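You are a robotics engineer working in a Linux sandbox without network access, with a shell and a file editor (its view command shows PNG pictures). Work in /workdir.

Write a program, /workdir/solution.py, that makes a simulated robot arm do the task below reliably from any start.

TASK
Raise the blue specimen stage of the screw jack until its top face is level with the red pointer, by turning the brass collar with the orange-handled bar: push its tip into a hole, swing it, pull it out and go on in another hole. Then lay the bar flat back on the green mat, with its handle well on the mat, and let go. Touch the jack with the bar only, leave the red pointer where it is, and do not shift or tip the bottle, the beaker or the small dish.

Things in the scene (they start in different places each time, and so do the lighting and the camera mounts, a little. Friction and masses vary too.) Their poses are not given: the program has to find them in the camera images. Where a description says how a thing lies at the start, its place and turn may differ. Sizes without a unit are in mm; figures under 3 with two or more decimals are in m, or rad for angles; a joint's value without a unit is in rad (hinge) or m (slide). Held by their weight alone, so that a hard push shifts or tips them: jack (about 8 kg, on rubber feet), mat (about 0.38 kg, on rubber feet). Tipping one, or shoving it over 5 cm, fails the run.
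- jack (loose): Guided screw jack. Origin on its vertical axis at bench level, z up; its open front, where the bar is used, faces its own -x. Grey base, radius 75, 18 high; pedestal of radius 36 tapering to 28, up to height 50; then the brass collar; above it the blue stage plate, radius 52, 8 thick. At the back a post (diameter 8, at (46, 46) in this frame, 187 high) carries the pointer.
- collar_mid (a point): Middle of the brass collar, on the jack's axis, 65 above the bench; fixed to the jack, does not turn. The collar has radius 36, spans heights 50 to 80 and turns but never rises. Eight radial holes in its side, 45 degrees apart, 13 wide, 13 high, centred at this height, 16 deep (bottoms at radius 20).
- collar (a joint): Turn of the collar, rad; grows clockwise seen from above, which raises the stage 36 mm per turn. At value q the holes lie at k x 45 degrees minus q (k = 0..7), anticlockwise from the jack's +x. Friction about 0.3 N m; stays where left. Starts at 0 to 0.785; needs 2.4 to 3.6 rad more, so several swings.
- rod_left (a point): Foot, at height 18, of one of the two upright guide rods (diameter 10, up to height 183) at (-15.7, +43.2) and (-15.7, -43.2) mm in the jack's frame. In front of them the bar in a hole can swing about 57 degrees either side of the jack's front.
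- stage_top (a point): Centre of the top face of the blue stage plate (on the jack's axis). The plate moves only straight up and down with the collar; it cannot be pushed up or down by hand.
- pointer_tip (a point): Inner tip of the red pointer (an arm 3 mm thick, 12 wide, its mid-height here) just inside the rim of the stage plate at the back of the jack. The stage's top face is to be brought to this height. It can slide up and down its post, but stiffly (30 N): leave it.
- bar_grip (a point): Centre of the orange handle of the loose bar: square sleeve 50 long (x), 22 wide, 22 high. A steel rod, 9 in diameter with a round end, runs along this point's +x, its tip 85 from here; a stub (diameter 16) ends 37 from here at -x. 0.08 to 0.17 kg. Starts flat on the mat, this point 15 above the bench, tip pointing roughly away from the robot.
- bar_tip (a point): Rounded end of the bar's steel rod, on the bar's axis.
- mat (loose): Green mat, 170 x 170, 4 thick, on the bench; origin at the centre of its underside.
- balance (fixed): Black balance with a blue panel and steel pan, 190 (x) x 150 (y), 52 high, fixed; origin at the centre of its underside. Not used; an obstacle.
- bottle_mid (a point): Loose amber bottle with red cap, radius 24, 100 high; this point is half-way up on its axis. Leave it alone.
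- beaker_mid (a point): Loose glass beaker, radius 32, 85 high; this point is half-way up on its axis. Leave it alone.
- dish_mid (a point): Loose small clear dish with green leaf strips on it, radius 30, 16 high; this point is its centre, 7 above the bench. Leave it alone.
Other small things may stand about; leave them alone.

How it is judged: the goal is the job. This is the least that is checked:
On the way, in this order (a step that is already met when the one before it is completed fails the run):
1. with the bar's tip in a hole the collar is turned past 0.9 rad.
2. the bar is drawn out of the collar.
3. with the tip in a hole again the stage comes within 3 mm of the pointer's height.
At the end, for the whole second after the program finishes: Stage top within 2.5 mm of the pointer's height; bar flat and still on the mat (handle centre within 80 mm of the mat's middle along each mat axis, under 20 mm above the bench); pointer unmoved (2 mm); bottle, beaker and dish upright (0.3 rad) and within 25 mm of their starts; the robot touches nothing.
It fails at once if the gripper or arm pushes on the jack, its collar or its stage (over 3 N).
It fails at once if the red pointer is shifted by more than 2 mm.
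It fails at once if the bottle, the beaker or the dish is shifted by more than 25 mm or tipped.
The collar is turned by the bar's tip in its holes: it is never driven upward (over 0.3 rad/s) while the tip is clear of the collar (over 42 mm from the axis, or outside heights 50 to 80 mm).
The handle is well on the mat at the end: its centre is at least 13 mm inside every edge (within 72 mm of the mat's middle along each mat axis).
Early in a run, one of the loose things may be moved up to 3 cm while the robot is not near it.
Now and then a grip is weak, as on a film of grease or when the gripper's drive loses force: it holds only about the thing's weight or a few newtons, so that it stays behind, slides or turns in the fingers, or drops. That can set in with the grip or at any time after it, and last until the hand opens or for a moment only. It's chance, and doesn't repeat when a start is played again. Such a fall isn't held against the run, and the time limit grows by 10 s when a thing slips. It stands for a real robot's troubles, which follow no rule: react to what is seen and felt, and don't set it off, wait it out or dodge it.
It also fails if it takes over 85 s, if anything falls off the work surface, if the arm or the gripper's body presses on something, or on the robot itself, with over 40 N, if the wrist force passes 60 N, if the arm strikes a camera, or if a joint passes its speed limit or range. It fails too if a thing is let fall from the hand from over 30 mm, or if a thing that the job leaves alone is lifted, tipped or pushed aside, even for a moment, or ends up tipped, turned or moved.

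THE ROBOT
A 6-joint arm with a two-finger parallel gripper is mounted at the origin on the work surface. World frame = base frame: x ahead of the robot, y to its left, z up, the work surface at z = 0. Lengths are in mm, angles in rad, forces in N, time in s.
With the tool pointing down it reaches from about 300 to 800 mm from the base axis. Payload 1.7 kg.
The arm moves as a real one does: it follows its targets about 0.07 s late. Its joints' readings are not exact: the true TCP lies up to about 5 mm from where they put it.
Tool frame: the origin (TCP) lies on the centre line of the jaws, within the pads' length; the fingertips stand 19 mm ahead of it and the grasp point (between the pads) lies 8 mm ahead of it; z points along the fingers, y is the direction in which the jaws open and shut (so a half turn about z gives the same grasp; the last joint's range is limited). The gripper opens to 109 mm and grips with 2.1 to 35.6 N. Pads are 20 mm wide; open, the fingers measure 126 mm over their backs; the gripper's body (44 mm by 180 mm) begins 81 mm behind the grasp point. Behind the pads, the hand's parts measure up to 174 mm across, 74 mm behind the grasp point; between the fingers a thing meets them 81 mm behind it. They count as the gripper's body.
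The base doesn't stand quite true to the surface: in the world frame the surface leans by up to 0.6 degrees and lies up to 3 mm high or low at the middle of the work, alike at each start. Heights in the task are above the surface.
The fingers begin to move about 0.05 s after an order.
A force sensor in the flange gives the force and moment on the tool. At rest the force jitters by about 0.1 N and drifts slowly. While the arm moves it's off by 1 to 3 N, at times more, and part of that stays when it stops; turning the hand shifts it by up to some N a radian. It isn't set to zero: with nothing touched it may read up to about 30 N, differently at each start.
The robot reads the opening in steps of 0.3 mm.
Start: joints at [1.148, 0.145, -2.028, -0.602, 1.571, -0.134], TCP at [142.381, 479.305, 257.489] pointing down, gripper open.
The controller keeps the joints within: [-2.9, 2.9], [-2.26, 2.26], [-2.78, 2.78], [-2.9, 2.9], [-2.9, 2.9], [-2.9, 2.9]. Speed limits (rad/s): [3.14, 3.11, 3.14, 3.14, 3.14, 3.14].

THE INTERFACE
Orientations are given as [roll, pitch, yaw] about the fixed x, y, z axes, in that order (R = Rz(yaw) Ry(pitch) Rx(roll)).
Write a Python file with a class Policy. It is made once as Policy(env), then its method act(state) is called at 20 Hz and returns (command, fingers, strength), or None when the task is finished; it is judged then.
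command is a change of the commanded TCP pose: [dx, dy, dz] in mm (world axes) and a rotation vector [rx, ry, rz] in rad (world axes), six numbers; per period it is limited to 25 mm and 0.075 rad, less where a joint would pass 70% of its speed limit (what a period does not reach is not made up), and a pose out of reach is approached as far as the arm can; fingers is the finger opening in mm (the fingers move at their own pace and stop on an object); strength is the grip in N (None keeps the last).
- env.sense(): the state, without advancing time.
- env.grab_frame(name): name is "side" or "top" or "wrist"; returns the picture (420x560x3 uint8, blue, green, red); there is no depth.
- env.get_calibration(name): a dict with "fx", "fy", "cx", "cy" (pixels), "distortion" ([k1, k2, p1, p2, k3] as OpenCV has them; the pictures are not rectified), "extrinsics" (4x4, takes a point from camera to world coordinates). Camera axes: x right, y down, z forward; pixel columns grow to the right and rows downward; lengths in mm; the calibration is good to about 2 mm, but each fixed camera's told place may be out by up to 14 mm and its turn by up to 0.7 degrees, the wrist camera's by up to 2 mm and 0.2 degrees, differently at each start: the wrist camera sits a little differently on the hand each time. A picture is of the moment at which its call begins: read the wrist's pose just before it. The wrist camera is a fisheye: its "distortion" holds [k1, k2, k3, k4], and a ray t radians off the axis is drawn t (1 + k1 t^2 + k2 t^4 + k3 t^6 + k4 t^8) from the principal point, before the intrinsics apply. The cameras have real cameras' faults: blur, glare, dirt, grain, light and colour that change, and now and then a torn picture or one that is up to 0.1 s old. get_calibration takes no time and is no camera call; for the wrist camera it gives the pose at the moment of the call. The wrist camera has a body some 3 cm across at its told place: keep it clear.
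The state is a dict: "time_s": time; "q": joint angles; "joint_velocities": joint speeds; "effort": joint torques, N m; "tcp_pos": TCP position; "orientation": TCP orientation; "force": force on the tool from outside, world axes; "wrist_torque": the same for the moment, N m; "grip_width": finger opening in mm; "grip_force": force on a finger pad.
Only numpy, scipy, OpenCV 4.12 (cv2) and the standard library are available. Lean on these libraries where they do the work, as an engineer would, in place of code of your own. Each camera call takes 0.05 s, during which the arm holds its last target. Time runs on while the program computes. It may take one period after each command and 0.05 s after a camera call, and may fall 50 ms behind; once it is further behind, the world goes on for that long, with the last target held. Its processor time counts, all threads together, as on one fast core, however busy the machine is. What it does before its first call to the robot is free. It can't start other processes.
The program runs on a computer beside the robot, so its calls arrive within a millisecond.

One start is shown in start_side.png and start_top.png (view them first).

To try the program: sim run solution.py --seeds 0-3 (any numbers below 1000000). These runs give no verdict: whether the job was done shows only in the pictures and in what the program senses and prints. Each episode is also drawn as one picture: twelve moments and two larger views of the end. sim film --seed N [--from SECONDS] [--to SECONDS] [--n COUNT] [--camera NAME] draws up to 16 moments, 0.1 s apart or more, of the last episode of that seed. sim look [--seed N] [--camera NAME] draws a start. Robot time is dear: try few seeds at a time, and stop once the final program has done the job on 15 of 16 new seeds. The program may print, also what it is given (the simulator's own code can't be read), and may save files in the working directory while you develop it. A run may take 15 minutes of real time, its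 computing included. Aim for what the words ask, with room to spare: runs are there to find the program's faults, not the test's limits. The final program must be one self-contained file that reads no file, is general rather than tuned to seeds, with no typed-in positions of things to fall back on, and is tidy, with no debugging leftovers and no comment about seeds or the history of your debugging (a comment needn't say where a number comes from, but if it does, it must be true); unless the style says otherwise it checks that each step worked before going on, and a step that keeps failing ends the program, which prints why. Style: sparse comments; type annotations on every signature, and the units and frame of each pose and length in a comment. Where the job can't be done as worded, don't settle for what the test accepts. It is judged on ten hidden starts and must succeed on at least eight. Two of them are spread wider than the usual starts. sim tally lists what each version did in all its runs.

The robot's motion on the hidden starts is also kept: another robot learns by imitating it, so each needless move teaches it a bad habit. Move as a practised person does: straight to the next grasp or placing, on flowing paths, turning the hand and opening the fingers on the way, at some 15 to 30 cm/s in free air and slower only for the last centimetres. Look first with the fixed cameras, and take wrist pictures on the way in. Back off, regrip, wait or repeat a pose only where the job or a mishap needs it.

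View /workdir/start_side.png

View /workdir/start_top.png

```bash
cd /workdir; ls -la; sim --help; sim run --help; sim look --help; sim film --help; nproc; python3 -c "import cv2,scipy,numpy,sys;print(cv2.__version__,scipy.__version__,numpy.__version__,sys.version)"
```

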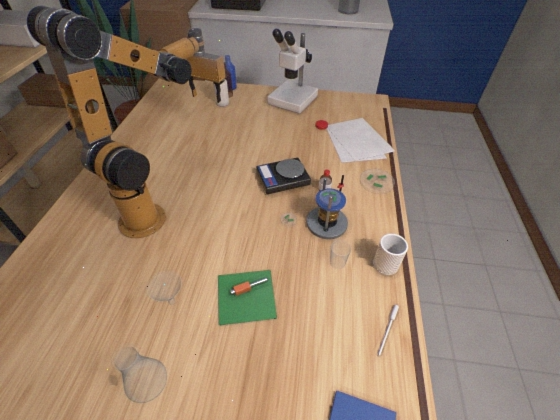

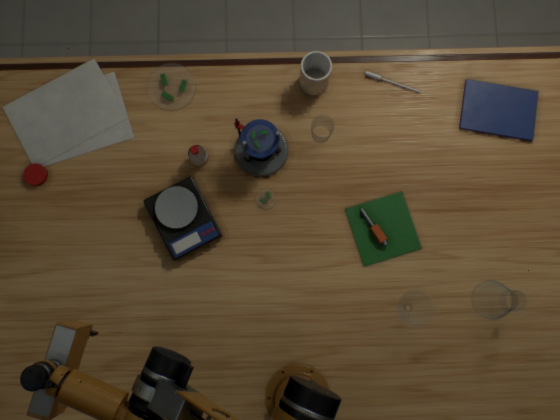

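```text
total 556
drwxr-xr-x  3 agent agent   4096 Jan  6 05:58 .
drwxr-xr-x 23 root  root    4096 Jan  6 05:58 ..
drwxr-xr-x  2 agent agent   4096 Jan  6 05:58 pics
-rw-r--r--  1 agent agent 350266 Jan  1  1970 start_side.png
-rw-r--r--  1 agent agent 201949 Jan  1  1970 start_top.png
usage: sim [-h] {run,look,film,tally} ...

positional arguments:
  {run,look,film,tally}

options:
  -h, --help            show this help message and exit
usage: sim run [-h] [--seeds SEEDS] [--film] program

positional arguments:
  program

options:
  -h, --help     show this help message and exit
  --seeds SEEDS
  --film
usage: sim look [-h] [--seed SEED] [--camera CAMERA]

options:
  -h, --help       show this help message and exit
  --seed SEED
  --camera CAMERA
usage: sim film [-h] [--seed SEED] [--from START] [--to STOP] [--n N]
                [--camera CAMERA]

options:
  -h, --help       show this help message and exit
  --seed SEED
  --from START
  --to STOP
  --n N
  --camera CAMERA
4
4.12.0 1.16.1 2.3.5 3.13.15 (main, Aug  5 2026, 12:25:43) [GCC 15.3.0]
```

```bash
cd /workdir; for s in 1 2 3 4 5 6; do sim look --seed $s --camera top; done; sim look --seed 1 --camera wrist; sim look --seed 1; ls -la pics; sim tally
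```

```text
picture: /workdir/pics/look_1.png
picture: /workdir/pics/look_2.png
picture: /workdir/pics/look_3.png
picture: /workdir/pics/look_4.png
picture: /workdir/pics/look_5.png
picture: /workdir/pics/look_6.png
picture: /workdir/pics/look_7.png
picture: /workdir/pics/look_8.png
total 1988
drwxr-xr-x 2 agent agent   4096 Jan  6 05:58 .
drwxr-xr-x 3 agent agent   4096 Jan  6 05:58 ..
-rw-r--r-- 1 agent agent 211655 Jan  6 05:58 look_1.png
-rw-r--r-- 1 agent agent 305859 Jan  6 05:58 look_2.png
-rw-r--r-- 1 agent agent 243234 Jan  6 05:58 look_3.png
-rw-r--r-- 1 agent agent 208661 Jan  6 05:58 look_4.png
-rw-r--r-- 1 agent agent 211716 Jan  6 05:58 look_5.png
-rw-r--r-- 1 agent agent 321169 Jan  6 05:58 look_6.png
-rw-r--r-- 1 agent agent 238627 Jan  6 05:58 look_7.png
-rw-r--r-- 1 agent agent 273758 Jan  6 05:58 look_8.png
no runs yet
```

```bash
cd /workdir; python3 -c "
import cv2,numpy as np
I=[cv2.imread(f'pics/look_{i}.png') for i in range(1,9)]
print([i.shape for i in I])
cv2.imwrite('m.png',np.vstack([np.hstack(I[0:3]),np.hstack(I[3:6]),np.hstack([I[6],I[7],I[7]*0])]))
a=cv2.imread('start_side.png')[140:330,200:420];b=cv2.imread('start_top.png')[90:280,210:430]
cv2.imwrite('z.png',cv2.resize(np.hstack([a,b]),None,fx=4,fy=4,interpolation=cv2.INTER_CUBIC))"
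```

View /workdir/m.png

View /workdir/z.png

```text
[(420, 560, 3), (420, 560, 3), (420, 560, 3), (420, 560, 3), (420, 560, 3), (420, 560, 3), (420, 560, 3), (420, 560, 3)]
```

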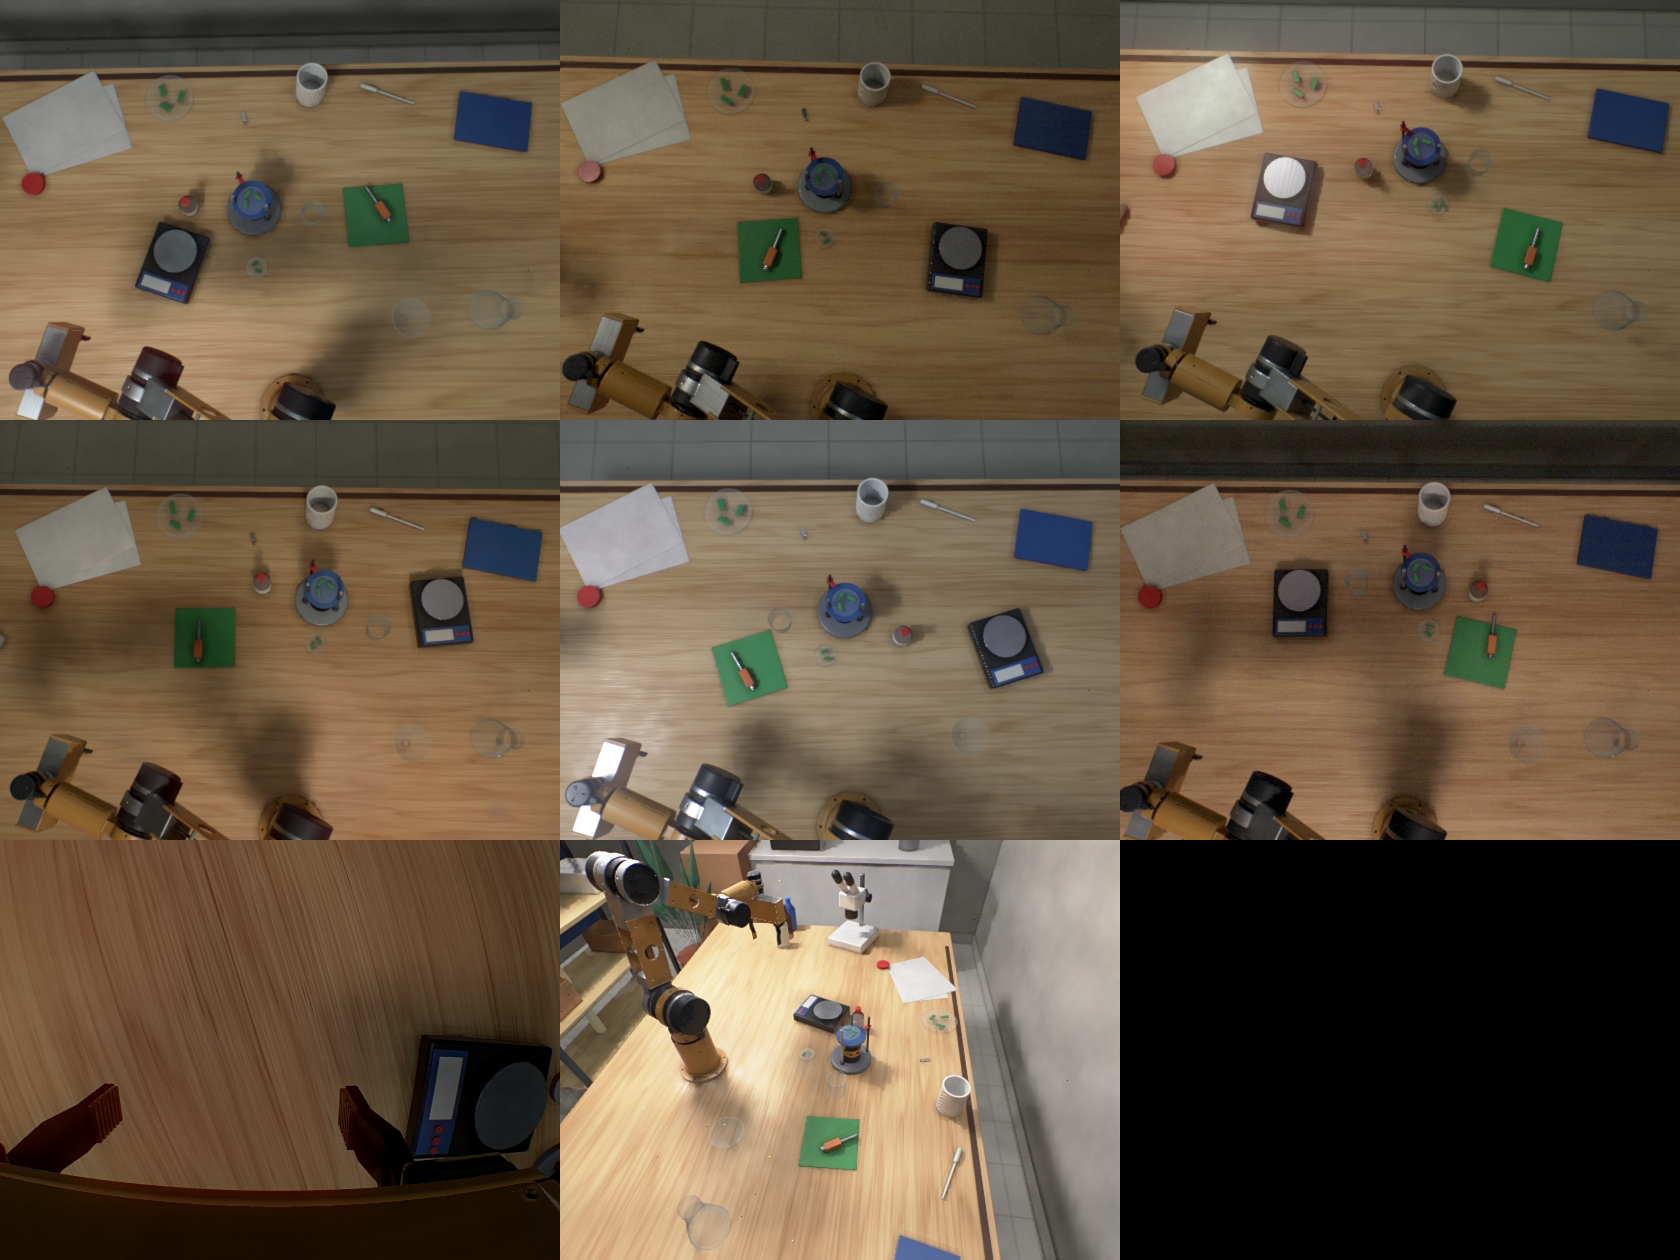

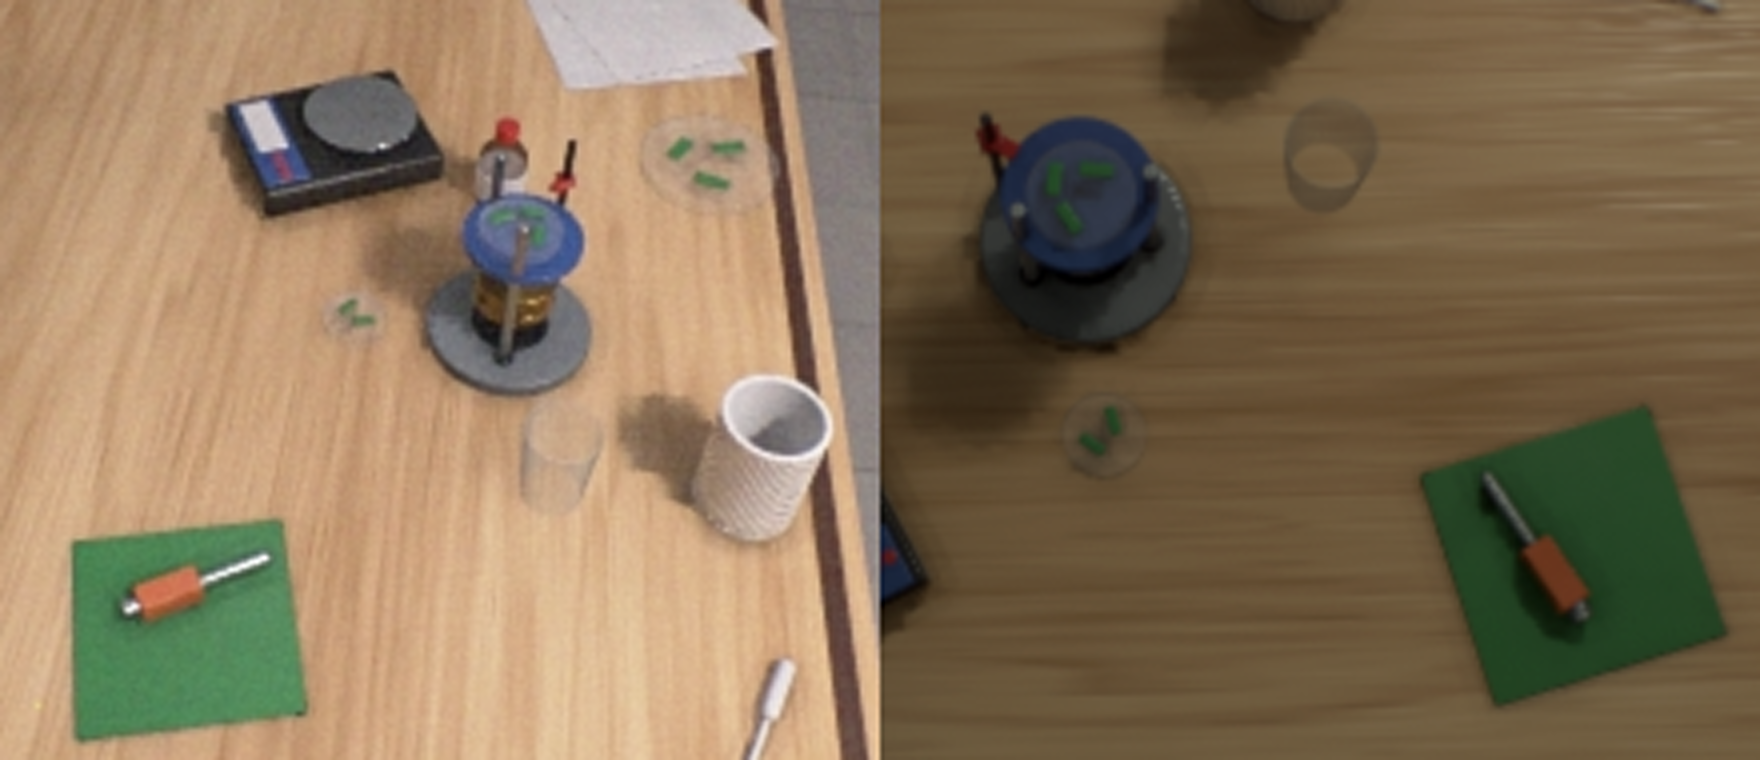

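```bash
cd /workdir; mkdir -p dev data; cat > dev/p0.py <<'E'
import numpy as np, pickle, time, os
from scipy.spatial.transform import Rotation as R
np.set_printoptions(precision=4,suppress=True)
class Policy:
    def __init__(s,env):
        s.env=env
    def act(s,st):
        print(st)
        T=np.eye(4);T[:3,:3]=R.from_euler('xyz',st['orientation']).as_matrix();T[:3,3]=st['tcp_pos']
        d={}
        for n in ['top','side','wrist']:
            c=s.env.get_calibration(n);print(n,c)
            d[n]=(c,s.env.grab_frame(n))
        print(T,np.linalg.inv(T)@np.array(c['extrinsics']))
        print(os.getcwd())
        pickle.dump(d,open('data/start_%d.pkl'%int(time.time()*1000),'wb'))
        return None
E
sim run dev/p0.py --seeds 1-2; ls data
```

```text
seed 1: ran (1.45 s)
  peaks (forces smoothed over 0.04 s; joint_speed as a share of its limit): {'wrist_N': 0.07, 'joint_speed': 0.0}
  printed:
    {'time_s': 0.0, 'q': array([ 1.148 ,  0.1456, -2.0291, -0.6019,  1.5708, -0.134 ]), 'joint_velocities': array([ 0.0001,  0.0001, -0.001 , -0.0004,  0.001 ,  0.0005]), 'effort': array([  0.0794, -24.4782,  13.0009,  -3.2035,   0.0325,   0.0329]), 'tcp_pos': array([142.2074, 478.9186, 256.6582]), 'orientation': array([-3.1413,  0.002 ,  1.282 ]), 'force': array([ 0.9692, -7.073 , -3.0925]), 'wrist_torque': array([-0.0715,  0.0282, -0.0756]), 'grip_force': 0.0, 'grip_width': 108.836}
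    top {'fx': 534.1700000000001, 'fy': 533.925, 'cx': 279.12666666666667, 'cy': 208.36833333333334, 'distortion': array([0., 0., 0., 0., 0.]), 'extrinsics': array([[  -0.0195,   -0.9804,    0.1962,  229.0848],
           [  -0.9997,    0.0224,    0.0125,   27.7958],
           [  -0.0167,   -0.1959,   -0.9805, 1469.0034],
           [   0.    ,    0.    ,    0.    ,    1.    ]])}
    side {'fx': 341.29375, 'fy': 340.95250000000004, 'cx': 281.18875, 'cy': 210.34875, 'distortion': array([-0.0533,  0.0613,  0.0001,  0.0002, -0.0203]), 'extrinsics': array([[   0.991 ,    0.0846,   -0.104 ,  631.3832],
           [   0.1328,   -0.7282,    0.6723, -740.371 ],
           [  -0.0189,   -0.6801,   -0.7329,  940.555 ],
           [   0.    ,    0.    ,    0.    ,    1.    ]])}
    wrist {'fx': 366.8875, 'fy': 366.625, 'cx': 279.5, 'cy': 209.5, 'distortion': array([-0.012,  0.   ,  0.   ,  0.   ]), 'extrinsics': array([[  0.9583,  -0.2776,  -0.0674, 184.8427],
           [ -0.2856,  -0.9314,  -0.2257, 534.349 ],
           [ -0.0001,   0.2355,  -0.9719, 399.7894],
           [  0.    ,   0.    ,   0.    ,   1.    ]])}
    [[  0.2848   0.9586  -0.0008 142.2074]
     [  0.9586  -0.2848  -0.0018 478.9186]
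     [ -0.002   -0.0003  -1.     256.6582]
     [  0.       0.       0.       1.    ]] [[  -0.0009   -0.9723   -0.2336   64.9946]
     [   1.       -0.0009   -0.       25.0441]
     [  -0.0002   -0.2336    0.9723 -143.2667]
     [   0.        0.        0.        1.    ]]
    /workdir
seed 2: ran (1.45 s)
  peaks (forces smoothed over 0.04 s; joint_speed as a share of its limit): {'wrist_N': 0.07, 'joint_speed': 0.0}
  printed:
    {'time_s': 0.0, 'q': array([ 1.148 ,  0.1456, -2.0291, -0.6019,  1.5708, -0.134 ]), 'joint_velocities': array([-0.    , -0.0003,  0.    , -0.0001,  0.0007, -0.0006]), 'effort': array([  0.0718, -24.5093,  12.982 ,  -3.2094,  -0.0034,  -0.0254]), 'tcp_pos': array([142.2049, 478.9195, 256.6587]), 'orientation': array([-3.1413,  0.002 ,  1.282 ]), 'force': array([ -0.2952,  -2.4901, -10.3358]), 'wrist_torque': array([ 0.0807,  0.1449, -0.0362]), 'grip_force': 0.0, 'grip_width': 108.836}
    top {'fx': 534.1700000000001, 'fy': 533.925, 'cx': 279.12666666666667, 'cy': 208.36833333333334, 'distortion': array([0., 0., 0., 0., 0.]), 'extrinsics': array([[   0.013 ,   -0.9804,    0.1964,  247.4847],
           [  -0.9998,   -0.0158,   -0.0128,   40.84  ],
           [   0.0157,   -0.1961,   -0.9804, 1483.3836],
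           [   0.    ,    0.    ,    0.    ,    1.    ]])}
    side {'fx': 341.29375, 'fy': 340.95250000000004, 'cx': 281.18875, 'cy': 210.34875, 'distortion': array([-0.0533,  0.0613,  0.0001,  0.0002, -0.0203]), 'extrinsics': array([[   0.9884,    0.1258,   -0.0852,  629.8008],
           [   0.1507,   -0.7392,    0.6564, -731.6495],
           [   0.0196,   -0.6616,   -0.7496,  963.7744],
           [   0.    ,    0.    ,    0.    ,    1.    ]])}
    wrist {'fx': 366.8875, 'fy': 366.625, 'cx': 279.5, 'cy': 209.5, 'distortion': array([-0.012,  0.   ,  0.   ,  0.   ]), 'extrinsics': array([[  0.9583,  -0.2776,  -0.0674, 184.8435],
           [ -0.2856,  -0.9314,  -0.2257, 534.349 ],
           [ -0.0001,   0.2355,  -0.9719, 399.7894],
           [  0.    ,   0.    ,   0.    ,   1.    ]])}
    [[  0.2848   0.9586  -0.0008 142.2049]
     [  0.9586  -0.2848  -0.0018 478.9195]
     [ -0.002   -0.0003  -1.     256.6587]
     [  0.       0.       0.       1.    ]] [[  -0.0009   -0.9723   -0.2336   64.9943]
     [   1.       -0.0009   -0.       25.0486]
     [  -0.0002   -0.2336    0.9723 -143.2662]
     [   0.        0.        0.        1.    ]]
    /workdir
2 run
start_1799215199298.pkl
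start_1799215199715.pkl
```

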